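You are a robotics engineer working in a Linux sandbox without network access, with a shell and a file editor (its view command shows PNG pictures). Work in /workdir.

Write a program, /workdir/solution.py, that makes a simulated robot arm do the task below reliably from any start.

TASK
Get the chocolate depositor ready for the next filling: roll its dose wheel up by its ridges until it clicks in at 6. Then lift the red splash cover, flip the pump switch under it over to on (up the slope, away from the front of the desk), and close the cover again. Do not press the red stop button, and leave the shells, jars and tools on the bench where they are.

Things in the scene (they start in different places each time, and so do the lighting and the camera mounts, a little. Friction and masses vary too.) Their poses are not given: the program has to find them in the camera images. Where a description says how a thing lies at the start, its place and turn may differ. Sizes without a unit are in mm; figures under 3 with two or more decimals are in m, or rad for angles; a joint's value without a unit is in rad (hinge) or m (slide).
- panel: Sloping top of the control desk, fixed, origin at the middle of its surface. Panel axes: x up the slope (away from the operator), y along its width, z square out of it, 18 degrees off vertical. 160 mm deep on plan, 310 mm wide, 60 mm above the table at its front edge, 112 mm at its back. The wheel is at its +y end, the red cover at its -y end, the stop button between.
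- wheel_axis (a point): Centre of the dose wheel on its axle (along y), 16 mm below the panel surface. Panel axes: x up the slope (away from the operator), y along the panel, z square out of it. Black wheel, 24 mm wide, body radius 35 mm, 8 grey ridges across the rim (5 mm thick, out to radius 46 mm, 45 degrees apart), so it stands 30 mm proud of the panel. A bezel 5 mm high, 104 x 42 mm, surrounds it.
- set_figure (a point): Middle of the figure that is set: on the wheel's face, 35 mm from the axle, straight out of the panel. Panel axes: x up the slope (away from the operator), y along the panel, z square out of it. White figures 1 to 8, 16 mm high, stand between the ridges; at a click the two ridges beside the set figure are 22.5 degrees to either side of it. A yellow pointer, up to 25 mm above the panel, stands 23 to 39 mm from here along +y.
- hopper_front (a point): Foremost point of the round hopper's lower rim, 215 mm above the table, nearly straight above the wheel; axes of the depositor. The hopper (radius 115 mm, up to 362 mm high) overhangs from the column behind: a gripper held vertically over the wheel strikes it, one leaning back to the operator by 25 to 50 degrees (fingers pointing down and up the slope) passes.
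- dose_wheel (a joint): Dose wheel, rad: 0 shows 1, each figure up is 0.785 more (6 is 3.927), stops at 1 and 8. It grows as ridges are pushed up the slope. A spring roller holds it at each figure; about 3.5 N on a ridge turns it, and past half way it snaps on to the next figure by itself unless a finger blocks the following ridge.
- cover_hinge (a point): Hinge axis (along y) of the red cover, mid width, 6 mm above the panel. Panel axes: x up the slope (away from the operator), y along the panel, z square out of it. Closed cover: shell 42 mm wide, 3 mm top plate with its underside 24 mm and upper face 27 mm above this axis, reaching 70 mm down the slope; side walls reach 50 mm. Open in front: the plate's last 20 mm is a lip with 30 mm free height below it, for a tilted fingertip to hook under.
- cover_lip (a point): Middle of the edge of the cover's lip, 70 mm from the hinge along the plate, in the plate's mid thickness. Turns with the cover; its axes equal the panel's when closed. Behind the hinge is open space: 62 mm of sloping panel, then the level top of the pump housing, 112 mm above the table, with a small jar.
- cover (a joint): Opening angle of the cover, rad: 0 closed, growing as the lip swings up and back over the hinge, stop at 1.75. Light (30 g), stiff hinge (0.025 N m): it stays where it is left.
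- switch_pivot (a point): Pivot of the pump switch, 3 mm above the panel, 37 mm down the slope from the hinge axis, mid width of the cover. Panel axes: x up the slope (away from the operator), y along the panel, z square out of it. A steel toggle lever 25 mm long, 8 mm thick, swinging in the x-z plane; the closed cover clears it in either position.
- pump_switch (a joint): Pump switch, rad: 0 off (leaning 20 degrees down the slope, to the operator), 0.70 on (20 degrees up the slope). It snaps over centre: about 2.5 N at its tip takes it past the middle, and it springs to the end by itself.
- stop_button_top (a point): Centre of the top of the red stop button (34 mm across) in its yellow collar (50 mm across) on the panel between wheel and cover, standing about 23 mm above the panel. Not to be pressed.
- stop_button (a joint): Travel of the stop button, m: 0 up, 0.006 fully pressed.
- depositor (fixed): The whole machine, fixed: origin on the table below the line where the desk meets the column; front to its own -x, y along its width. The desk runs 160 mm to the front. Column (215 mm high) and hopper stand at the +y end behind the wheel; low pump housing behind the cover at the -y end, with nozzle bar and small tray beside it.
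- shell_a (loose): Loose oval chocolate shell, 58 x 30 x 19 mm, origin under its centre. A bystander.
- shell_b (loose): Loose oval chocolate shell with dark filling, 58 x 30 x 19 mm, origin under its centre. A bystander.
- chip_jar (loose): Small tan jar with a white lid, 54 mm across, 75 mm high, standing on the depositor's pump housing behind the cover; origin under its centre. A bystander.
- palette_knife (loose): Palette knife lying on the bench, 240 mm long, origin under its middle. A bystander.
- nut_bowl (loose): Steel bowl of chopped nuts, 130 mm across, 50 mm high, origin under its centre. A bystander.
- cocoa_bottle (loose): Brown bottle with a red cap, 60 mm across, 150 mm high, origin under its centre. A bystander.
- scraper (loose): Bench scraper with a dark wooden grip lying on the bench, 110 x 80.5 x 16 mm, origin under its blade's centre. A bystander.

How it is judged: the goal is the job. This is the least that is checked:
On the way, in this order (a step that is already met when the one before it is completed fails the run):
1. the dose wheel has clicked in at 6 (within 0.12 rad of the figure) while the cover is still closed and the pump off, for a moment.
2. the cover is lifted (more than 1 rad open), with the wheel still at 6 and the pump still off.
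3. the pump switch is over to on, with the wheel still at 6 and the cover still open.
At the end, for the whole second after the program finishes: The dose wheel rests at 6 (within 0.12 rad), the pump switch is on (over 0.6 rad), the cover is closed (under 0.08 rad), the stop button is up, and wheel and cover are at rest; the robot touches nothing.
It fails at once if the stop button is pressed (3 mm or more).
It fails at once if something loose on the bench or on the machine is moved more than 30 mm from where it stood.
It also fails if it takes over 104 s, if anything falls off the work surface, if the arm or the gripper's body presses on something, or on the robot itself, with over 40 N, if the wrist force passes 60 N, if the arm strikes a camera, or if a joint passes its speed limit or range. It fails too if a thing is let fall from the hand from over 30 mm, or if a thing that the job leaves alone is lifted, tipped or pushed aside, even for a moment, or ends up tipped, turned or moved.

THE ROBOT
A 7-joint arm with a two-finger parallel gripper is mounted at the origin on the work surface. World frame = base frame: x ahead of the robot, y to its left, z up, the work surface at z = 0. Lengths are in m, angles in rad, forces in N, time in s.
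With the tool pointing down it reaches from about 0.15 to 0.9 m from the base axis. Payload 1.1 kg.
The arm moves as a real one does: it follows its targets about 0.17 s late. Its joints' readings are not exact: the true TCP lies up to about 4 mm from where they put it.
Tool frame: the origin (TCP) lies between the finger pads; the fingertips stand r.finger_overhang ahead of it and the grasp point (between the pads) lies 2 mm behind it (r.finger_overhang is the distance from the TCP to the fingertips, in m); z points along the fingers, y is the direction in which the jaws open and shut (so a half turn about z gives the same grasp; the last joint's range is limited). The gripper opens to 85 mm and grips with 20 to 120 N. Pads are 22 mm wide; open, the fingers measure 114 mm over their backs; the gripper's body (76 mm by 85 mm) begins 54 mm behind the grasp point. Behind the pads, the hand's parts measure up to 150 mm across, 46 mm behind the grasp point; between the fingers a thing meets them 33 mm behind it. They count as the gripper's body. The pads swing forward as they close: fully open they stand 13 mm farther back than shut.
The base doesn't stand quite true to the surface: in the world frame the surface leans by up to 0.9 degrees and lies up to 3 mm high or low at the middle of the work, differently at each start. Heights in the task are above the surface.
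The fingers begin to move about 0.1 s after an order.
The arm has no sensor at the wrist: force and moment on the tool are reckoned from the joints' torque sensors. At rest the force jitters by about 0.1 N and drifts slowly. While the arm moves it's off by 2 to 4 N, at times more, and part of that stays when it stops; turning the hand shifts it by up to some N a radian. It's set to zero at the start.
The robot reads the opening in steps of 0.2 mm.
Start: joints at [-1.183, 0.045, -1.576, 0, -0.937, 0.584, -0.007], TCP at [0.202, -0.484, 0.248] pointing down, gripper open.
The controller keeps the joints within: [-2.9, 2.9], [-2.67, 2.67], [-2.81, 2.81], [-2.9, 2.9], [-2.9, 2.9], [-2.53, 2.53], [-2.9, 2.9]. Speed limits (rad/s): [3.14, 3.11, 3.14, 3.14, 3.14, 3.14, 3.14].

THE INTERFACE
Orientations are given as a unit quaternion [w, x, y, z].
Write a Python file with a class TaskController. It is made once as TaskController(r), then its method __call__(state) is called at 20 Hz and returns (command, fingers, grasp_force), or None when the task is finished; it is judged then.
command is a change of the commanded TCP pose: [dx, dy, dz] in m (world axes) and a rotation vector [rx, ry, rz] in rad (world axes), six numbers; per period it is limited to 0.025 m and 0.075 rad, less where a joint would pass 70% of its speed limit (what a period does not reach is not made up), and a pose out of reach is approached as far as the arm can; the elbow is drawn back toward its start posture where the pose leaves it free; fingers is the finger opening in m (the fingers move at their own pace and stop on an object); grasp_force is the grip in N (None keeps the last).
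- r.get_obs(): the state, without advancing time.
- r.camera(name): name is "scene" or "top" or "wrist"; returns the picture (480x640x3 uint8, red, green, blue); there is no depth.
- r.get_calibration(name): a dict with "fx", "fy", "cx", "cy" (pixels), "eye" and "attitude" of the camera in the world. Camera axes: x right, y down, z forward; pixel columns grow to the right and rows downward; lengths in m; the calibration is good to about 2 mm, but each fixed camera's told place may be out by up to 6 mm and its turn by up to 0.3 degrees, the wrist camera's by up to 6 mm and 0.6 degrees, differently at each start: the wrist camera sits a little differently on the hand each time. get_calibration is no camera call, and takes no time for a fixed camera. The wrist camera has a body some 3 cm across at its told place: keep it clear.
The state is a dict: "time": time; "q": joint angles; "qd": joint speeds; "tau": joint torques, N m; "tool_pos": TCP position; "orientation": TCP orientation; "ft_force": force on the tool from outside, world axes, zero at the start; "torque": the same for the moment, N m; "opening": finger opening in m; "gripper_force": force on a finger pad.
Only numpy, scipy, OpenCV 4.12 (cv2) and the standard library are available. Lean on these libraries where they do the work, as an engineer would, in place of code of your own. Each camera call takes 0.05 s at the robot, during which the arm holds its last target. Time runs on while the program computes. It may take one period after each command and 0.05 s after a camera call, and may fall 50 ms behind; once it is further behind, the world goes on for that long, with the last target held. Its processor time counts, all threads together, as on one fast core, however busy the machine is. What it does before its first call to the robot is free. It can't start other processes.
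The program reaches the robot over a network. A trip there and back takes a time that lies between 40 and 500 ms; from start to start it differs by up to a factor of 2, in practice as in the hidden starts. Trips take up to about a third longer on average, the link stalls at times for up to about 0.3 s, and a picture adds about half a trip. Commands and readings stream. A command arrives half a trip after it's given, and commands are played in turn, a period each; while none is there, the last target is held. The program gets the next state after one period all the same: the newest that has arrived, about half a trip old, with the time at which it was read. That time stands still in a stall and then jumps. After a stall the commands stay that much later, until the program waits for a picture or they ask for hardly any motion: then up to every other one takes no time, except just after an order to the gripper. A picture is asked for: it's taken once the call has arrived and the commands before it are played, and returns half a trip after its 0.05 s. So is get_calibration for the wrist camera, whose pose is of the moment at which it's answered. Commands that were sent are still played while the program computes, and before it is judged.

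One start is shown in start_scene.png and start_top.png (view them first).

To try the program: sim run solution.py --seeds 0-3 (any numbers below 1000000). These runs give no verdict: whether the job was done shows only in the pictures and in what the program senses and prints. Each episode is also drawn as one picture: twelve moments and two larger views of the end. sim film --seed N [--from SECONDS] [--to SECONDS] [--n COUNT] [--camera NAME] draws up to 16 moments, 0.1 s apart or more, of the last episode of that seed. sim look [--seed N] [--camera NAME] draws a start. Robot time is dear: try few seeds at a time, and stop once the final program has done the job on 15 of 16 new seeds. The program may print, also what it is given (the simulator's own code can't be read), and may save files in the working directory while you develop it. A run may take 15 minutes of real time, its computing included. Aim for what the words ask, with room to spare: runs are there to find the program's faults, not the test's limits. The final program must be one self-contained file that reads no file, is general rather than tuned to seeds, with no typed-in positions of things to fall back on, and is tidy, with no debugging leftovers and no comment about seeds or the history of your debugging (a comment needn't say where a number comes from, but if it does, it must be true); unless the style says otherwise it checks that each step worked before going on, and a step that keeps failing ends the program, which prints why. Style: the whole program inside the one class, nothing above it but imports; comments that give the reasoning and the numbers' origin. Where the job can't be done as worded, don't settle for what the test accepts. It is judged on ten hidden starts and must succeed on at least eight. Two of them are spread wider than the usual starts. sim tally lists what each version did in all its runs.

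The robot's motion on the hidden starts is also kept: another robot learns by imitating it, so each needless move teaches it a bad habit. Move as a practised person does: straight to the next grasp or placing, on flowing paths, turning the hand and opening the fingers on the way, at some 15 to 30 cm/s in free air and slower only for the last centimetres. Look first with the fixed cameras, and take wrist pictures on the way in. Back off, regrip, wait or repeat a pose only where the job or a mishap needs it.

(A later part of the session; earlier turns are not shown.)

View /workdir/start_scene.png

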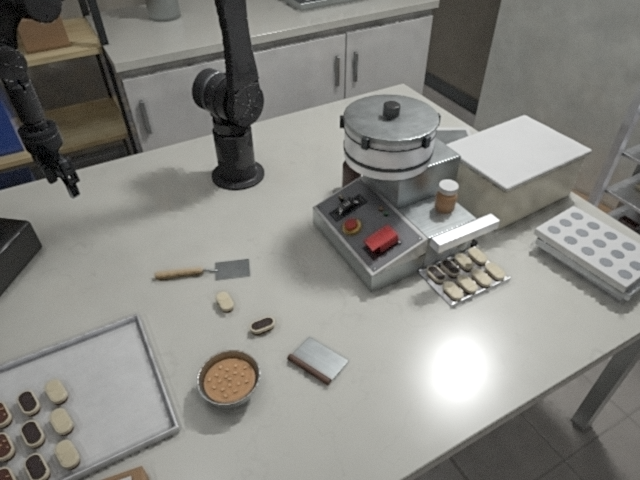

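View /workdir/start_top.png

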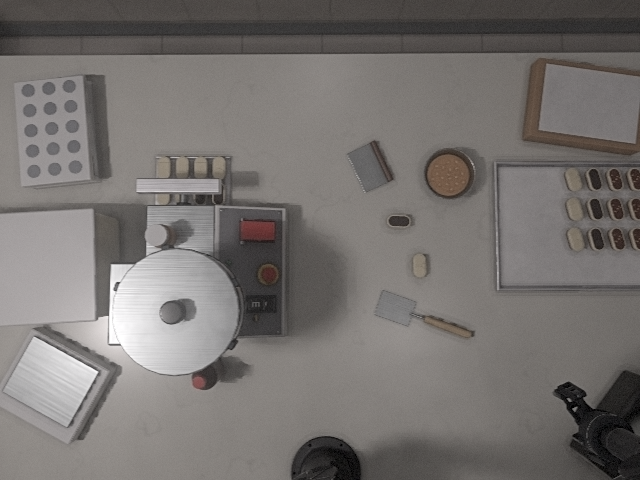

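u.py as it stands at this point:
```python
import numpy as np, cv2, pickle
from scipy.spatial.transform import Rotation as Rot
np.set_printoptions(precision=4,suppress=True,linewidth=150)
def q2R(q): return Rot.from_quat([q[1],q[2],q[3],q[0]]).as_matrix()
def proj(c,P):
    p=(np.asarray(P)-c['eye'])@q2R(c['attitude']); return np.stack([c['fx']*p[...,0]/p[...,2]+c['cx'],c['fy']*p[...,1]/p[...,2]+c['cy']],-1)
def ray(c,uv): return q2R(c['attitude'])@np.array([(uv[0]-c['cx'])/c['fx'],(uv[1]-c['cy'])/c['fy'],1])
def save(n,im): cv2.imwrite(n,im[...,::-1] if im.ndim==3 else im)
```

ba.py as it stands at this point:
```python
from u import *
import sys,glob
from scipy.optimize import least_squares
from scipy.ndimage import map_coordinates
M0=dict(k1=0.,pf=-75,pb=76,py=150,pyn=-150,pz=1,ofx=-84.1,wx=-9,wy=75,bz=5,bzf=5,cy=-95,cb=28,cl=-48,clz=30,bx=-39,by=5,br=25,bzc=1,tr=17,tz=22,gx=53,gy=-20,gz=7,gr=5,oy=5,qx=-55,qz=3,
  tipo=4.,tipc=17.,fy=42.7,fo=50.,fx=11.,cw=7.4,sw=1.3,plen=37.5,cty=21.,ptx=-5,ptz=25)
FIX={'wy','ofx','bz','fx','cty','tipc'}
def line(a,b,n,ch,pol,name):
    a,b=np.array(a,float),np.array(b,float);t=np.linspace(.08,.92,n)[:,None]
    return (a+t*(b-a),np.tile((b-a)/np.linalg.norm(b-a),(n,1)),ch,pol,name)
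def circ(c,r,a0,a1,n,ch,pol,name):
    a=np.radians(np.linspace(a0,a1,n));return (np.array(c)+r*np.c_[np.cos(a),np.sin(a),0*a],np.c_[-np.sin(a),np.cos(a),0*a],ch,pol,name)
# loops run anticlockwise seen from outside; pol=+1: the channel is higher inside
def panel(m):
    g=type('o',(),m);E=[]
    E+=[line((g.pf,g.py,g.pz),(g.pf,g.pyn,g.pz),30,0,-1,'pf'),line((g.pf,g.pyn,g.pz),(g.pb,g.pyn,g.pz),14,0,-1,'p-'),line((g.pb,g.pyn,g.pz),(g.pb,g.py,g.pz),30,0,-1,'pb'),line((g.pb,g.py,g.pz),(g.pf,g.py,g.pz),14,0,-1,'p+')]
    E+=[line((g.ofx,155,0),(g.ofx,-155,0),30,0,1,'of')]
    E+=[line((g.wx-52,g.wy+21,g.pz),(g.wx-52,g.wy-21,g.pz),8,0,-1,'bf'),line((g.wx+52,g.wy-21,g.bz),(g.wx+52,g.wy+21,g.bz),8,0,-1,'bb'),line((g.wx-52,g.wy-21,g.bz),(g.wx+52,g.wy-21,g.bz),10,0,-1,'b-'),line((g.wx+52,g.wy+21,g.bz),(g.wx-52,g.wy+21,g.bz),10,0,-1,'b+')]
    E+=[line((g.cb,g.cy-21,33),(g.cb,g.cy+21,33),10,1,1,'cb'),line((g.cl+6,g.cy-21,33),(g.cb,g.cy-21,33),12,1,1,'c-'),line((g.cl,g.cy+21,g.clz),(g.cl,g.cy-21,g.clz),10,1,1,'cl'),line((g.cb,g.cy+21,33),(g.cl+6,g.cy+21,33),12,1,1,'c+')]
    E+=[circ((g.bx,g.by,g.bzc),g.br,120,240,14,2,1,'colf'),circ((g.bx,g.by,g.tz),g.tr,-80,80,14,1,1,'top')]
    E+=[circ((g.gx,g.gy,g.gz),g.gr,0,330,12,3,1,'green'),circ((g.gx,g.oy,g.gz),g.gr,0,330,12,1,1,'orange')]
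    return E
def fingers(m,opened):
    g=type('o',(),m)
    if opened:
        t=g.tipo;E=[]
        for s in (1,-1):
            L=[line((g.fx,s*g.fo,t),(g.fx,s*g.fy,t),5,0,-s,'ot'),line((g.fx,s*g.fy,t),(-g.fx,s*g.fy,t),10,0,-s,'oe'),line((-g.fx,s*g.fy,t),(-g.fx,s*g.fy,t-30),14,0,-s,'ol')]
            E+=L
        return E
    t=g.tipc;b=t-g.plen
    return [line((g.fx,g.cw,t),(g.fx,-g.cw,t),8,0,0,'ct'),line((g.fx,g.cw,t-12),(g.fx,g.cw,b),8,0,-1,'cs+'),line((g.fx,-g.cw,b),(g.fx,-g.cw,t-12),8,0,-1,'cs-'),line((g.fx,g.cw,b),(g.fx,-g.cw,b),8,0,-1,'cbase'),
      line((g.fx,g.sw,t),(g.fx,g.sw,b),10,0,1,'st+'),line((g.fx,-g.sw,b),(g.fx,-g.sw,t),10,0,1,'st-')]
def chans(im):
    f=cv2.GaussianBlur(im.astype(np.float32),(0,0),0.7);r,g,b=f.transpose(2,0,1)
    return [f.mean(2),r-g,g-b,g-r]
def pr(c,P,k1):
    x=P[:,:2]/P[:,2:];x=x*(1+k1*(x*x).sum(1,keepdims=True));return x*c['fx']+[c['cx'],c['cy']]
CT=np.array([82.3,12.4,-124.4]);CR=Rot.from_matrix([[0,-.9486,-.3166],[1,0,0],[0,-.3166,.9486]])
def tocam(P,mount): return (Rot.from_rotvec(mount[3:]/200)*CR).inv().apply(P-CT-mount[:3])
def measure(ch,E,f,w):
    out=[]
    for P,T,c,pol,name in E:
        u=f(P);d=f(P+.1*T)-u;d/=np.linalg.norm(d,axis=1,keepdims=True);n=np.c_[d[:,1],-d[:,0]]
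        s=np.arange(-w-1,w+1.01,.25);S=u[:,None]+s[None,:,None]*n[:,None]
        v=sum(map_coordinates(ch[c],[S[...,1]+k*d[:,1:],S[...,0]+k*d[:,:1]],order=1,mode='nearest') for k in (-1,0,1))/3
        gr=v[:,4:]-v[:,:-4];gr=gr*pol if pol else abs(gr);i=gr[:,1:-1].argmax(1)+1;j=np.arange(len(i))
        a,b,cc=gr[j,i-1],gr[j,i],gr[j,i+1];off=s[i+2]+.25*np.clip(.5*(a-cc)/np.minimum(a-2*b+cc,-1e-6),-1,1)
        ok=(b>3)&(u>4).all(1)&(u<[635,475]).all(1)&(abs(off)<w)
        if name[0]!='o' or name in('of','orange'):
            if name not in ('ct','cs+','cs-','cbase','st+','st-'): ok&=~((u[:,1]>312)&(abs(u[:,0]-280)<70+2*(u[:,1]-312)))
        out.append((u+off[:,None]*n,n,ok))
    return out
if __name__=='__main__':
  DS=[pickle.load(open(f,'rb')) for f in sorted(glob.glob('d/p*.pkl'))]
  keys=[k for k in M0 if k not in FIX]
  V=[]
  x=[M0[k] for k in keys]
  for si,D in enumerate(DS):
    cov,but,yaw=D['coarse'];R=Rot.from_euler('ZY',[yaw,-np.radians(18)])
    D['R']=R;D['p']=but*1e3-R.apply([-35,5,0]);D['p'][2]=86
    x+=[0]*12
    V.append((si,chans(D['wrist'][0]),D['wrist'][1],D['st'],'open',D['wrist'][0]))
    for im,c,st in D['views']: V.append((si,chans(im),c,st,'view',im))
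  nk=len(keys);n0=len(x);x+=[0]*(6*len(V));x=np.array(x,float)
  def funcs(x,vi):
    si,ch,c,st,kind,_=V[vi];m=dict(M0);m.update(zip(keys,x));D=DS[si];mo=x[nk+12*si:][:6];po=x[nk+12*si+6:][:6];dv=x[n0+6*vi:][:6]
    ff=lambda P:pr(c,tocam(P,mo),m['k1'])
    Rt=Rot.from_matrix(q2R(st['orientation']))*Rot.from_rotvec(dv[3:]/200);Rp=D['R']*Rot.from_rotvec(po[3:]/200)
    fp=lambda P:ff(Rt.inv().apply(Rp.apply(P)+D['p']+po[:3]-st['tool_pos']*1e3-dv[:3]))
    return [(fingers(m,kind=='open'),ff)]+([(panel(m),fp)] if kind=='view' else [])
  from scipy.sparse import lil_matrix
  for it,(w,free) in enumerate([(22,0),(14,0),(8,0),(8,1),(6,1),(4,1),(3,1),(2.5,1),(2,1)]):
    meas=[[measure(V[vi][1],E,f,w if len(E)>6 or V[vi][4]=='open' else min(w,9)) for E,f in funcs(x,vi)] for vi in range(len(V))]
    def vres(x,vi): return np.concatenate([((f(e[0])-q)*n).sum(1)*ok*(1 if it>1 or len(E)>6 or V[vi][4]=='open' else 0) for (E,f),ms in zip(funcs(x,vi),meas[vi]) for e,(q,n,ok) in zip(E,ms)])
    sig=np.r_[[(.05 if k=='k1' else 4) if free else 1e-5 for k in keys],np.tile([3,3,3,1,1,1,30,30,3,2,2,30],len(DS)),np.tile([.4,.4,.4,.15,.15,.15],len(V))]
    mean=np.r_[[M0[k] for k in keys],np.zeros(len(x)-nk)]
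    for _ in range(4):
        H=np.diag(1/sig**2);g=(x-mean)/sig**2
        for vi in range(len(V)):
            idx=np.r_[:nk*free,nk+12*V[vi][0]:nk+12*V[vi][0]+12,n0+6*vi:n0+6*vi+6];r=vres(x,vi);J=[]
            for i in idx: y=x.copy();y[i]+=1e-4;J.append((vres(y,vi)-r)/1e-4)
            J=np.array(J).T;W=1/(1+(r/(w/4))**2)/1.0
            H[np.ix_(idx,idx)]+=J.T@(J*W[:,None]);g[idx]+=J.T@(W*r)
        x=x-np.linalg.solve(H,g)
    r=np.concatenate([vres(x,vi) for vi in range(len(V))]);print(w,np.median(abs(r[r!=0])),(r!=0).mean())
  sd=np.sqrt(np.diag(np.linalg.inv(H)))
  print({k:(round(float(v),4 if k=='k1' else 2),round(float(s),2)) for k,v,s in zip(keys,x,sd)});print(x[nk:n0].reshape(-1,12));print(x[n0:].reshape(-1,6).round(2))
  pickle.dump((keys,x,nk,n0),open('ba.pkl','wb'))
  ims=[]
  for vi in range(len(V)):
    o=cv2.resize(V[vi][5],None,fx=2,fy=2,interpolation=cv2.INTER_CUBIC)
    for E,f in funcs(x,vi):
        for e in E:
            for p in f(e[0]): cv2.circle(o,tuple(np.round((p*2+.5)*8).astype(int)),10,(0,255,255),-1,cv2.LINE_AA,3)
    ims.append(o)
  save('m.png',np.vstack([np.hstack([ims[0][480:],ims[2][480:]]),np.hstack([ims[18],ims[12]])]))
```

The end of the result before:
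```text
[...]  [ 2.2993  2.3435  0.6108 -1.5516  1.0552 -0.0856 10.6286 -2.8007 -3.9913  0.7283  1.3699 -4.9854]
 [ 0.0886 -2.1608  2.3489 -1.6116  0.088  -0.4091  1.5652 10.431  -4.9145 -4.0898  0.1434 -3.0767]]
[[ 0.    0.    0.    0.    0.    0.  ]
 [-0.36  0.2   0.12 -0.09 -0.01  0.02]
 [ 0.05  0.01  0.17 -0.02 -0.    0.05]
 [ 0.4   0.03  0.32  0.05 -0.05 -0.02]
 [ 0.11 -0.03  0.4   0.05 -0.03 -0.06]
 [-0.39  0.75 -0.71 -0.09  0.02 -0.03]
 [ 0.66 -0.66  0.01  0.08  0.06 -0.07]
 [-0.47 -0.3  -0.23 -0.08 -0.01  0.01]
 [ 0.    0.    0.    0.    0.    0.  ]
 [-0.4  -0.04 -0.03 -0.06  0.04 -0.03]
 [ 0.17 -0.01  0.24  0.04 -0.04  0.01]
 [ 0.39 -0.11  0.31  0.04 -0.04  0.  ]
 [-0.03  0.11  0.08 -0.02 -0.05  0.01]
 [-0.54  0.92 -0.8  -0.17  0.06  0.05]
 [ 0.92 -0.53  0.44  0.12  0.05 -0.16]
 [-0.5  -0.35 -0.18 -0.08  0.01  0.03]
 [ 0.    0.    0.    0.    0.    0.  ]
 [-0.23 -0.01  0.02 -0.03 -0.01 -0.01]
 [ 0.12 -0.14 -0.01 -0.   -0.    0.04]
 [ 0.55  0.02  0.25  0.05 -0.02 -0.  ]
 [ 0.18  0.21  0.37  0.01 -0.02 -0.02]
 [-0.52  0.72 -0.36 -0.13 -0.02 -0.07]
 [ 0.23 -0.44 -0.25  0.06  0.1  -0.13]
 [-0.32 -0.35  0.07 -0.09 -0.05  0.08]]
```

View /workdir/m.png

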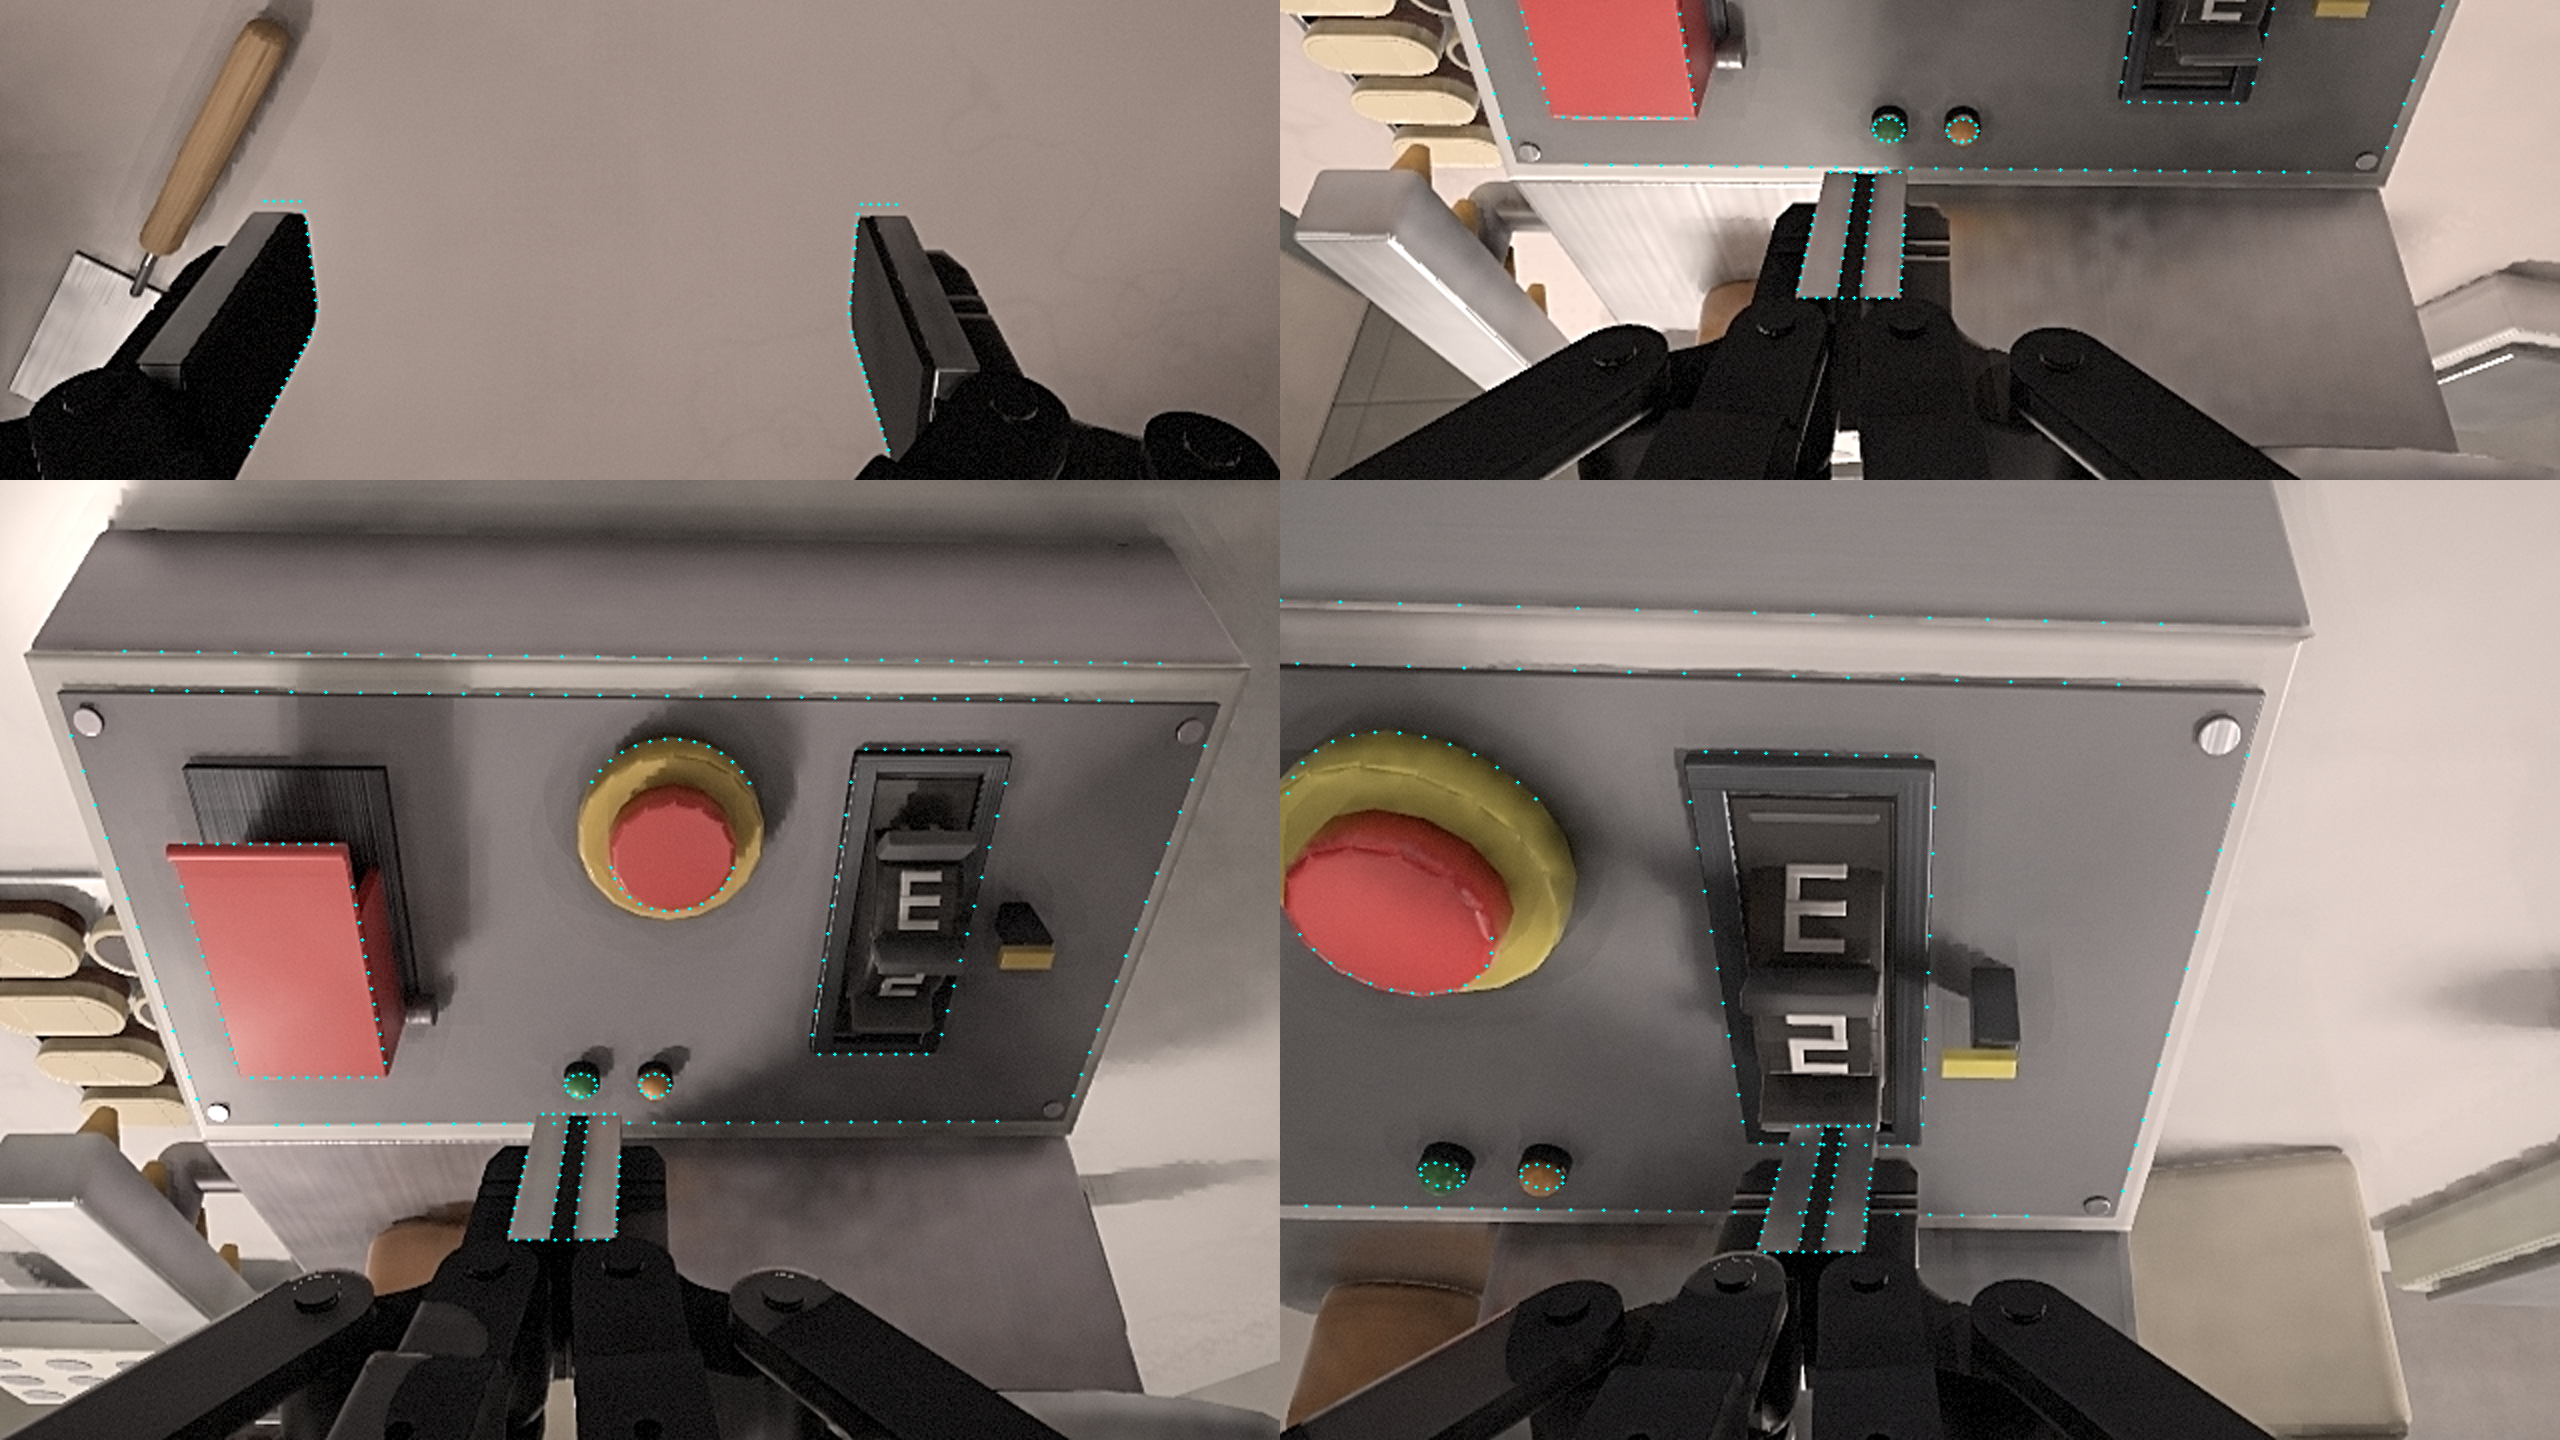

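```bash
cd /workdir; python3 - <<'E'
s=open('ba.py').read()
s=s.replace("FIX={'wy','ofx','bz','fx','cty','tipc'}","FIX={'wy','bz','cty','wx','k1'}")
s=s.replace("tipo=4.,","tipo=4.,tipm=2.,fxo=11.,fxn=-11.,").replace("wx=-9,","wx=-9.5,")
s=s.replace("line((g.fx,s*g.fo,t),(g.fx,s*g.fy,t),5,0,-s,'ot'),line((g.fx,s*g.fy,t),(-g.fx,s*g.fy,t),10,0,-s,'oe'),line((-g.fx,s*g.fy,t),(-g.fx,s*g.fy,t-30),14,0,-s,'ol')",
"line((g.fx,s*g.fo,g.tipm),(g.fx,s*(g.fy+1),g.tipm),5,0,-s,'ot'),line((9,s*g.fy,t),(-9,s*g.fy,t),10,0,-s,'oe'),line((g.fxn,s*g.fy,t-3),(g.fxn,s*g.fy,t-30),14,0,-s,'ol')")
s=s.replace("tipc=17.","tipc=15.").replace("plen=37.5","plen=35.5").replace("cw=7.4,sw=1.3","cw=7.,sw=1.5")
s=s.replace("(.05 if k=='k1' else 4)","(8)")
open('ba.py','w').write(s)
E
OMP_NUM_THREADS=1 python3 ba.py | head -14
python3 -c "
from u import *
r=[]
for n in ('6743','6840','7014'):
    D=pickle.load(open(f'd/p{n}.pkl','rb'));a=D['wrist'][0]
    a=(255*(a/255.)**0.55).astype(np.uint8)
    r.append(cv2.resize(np.hstack([a[325:480,30:180],a[325:480,390:540]]),None,fx=4,fy=4,interpolation=cv2.INTER_CUBIC))
save('m2.png',np.vstack(r[:2]))"
```

View /workdir/m2.png

```text
22 1.4109066253709255 0.5647636586863106
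14 1.1462143297127034 0.5977593615715162
8 0.7304311539173518 0.7697974217311234
8 0.39135121872154977 0.7937384898710865
6 0.34648964702589535 0.7969613259668509
4 0.2859265848300757 0.7932780847145487
3 0.25058818439290376 0.7782381829343156
2.5 0.23083041809882918 0.7687231430325353
2 0.21620156613208605 0.7576734192756293
{'pf': (-75.37, 0.07), 'pb': (75.63, 0.17), 'py': (148.49, 0.12), 'pyn': (-148.74, 0.21), 'pz': (2.48, 0.12), 'ofx': (-84.29, 0.09), 'bzf': (5.0, 8.0), 'cy': (-95.56, 0.16), 'cb': (26.74, 0.13), 'cl': (-48.13, 0.14), 'clz': (32.12, 0.21), 'bx': (-39.69, 0.15), 'by': (5.76, 0.09), 'br': (24.49, 0.12), 'bzc': (3.34, 0.18), 'tr': (16.19, 0.1), 'tz': (22.97, 0.15), 'gx': (53.0, 0.21), 'gy': (-20.31, 0.14), 'gz': (8.06, 0.19), 'gr': (5.04, 0.05), 'oy': (3.79, 0.13), 'qx': (-55.0, 8.0), 'qz': (3.0, 8.0), 'tipo': (12.3, 3.26), 'tipm': (6.31, 3.15), 'fxo': (11.0, 8.0), 'fxn': (-17.03, 2.56), 'tipc': (20.11, 3.49), 'fy': (45.66, 1.12), 'fo': (49.99, 8.0), 'fx': (7.65, 1.99), 'cw': (7.1, 0.18), 'sw': (1.57, 0.04), 'plen': (35.81, 0.89), 'ptx': (-5.0, 8.0), 'ptz': (25.0, 8.0)}
[[ 3.7478 -1.9462 -2.0691 -0.0599  0.546  -1.599  -2.4237  5.2818 -2.3049 -0.5473 -0.989  -1.2606]
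 [ 1.1365  2.5004 -0.7325 -1.6815  1.2563 -0.6922 10.1829 -2.437  -2.382   0.61    1.4613 -4.4066]
 [-1.3209 -2.1197  1.2116 -1.7206  0.3857 -0.9597  1.0882 10.7421 -3.4506 -4.1957  0.314  -2.5424]]
[[ 0.    0.    0.    0.    0.    0.  ]
```

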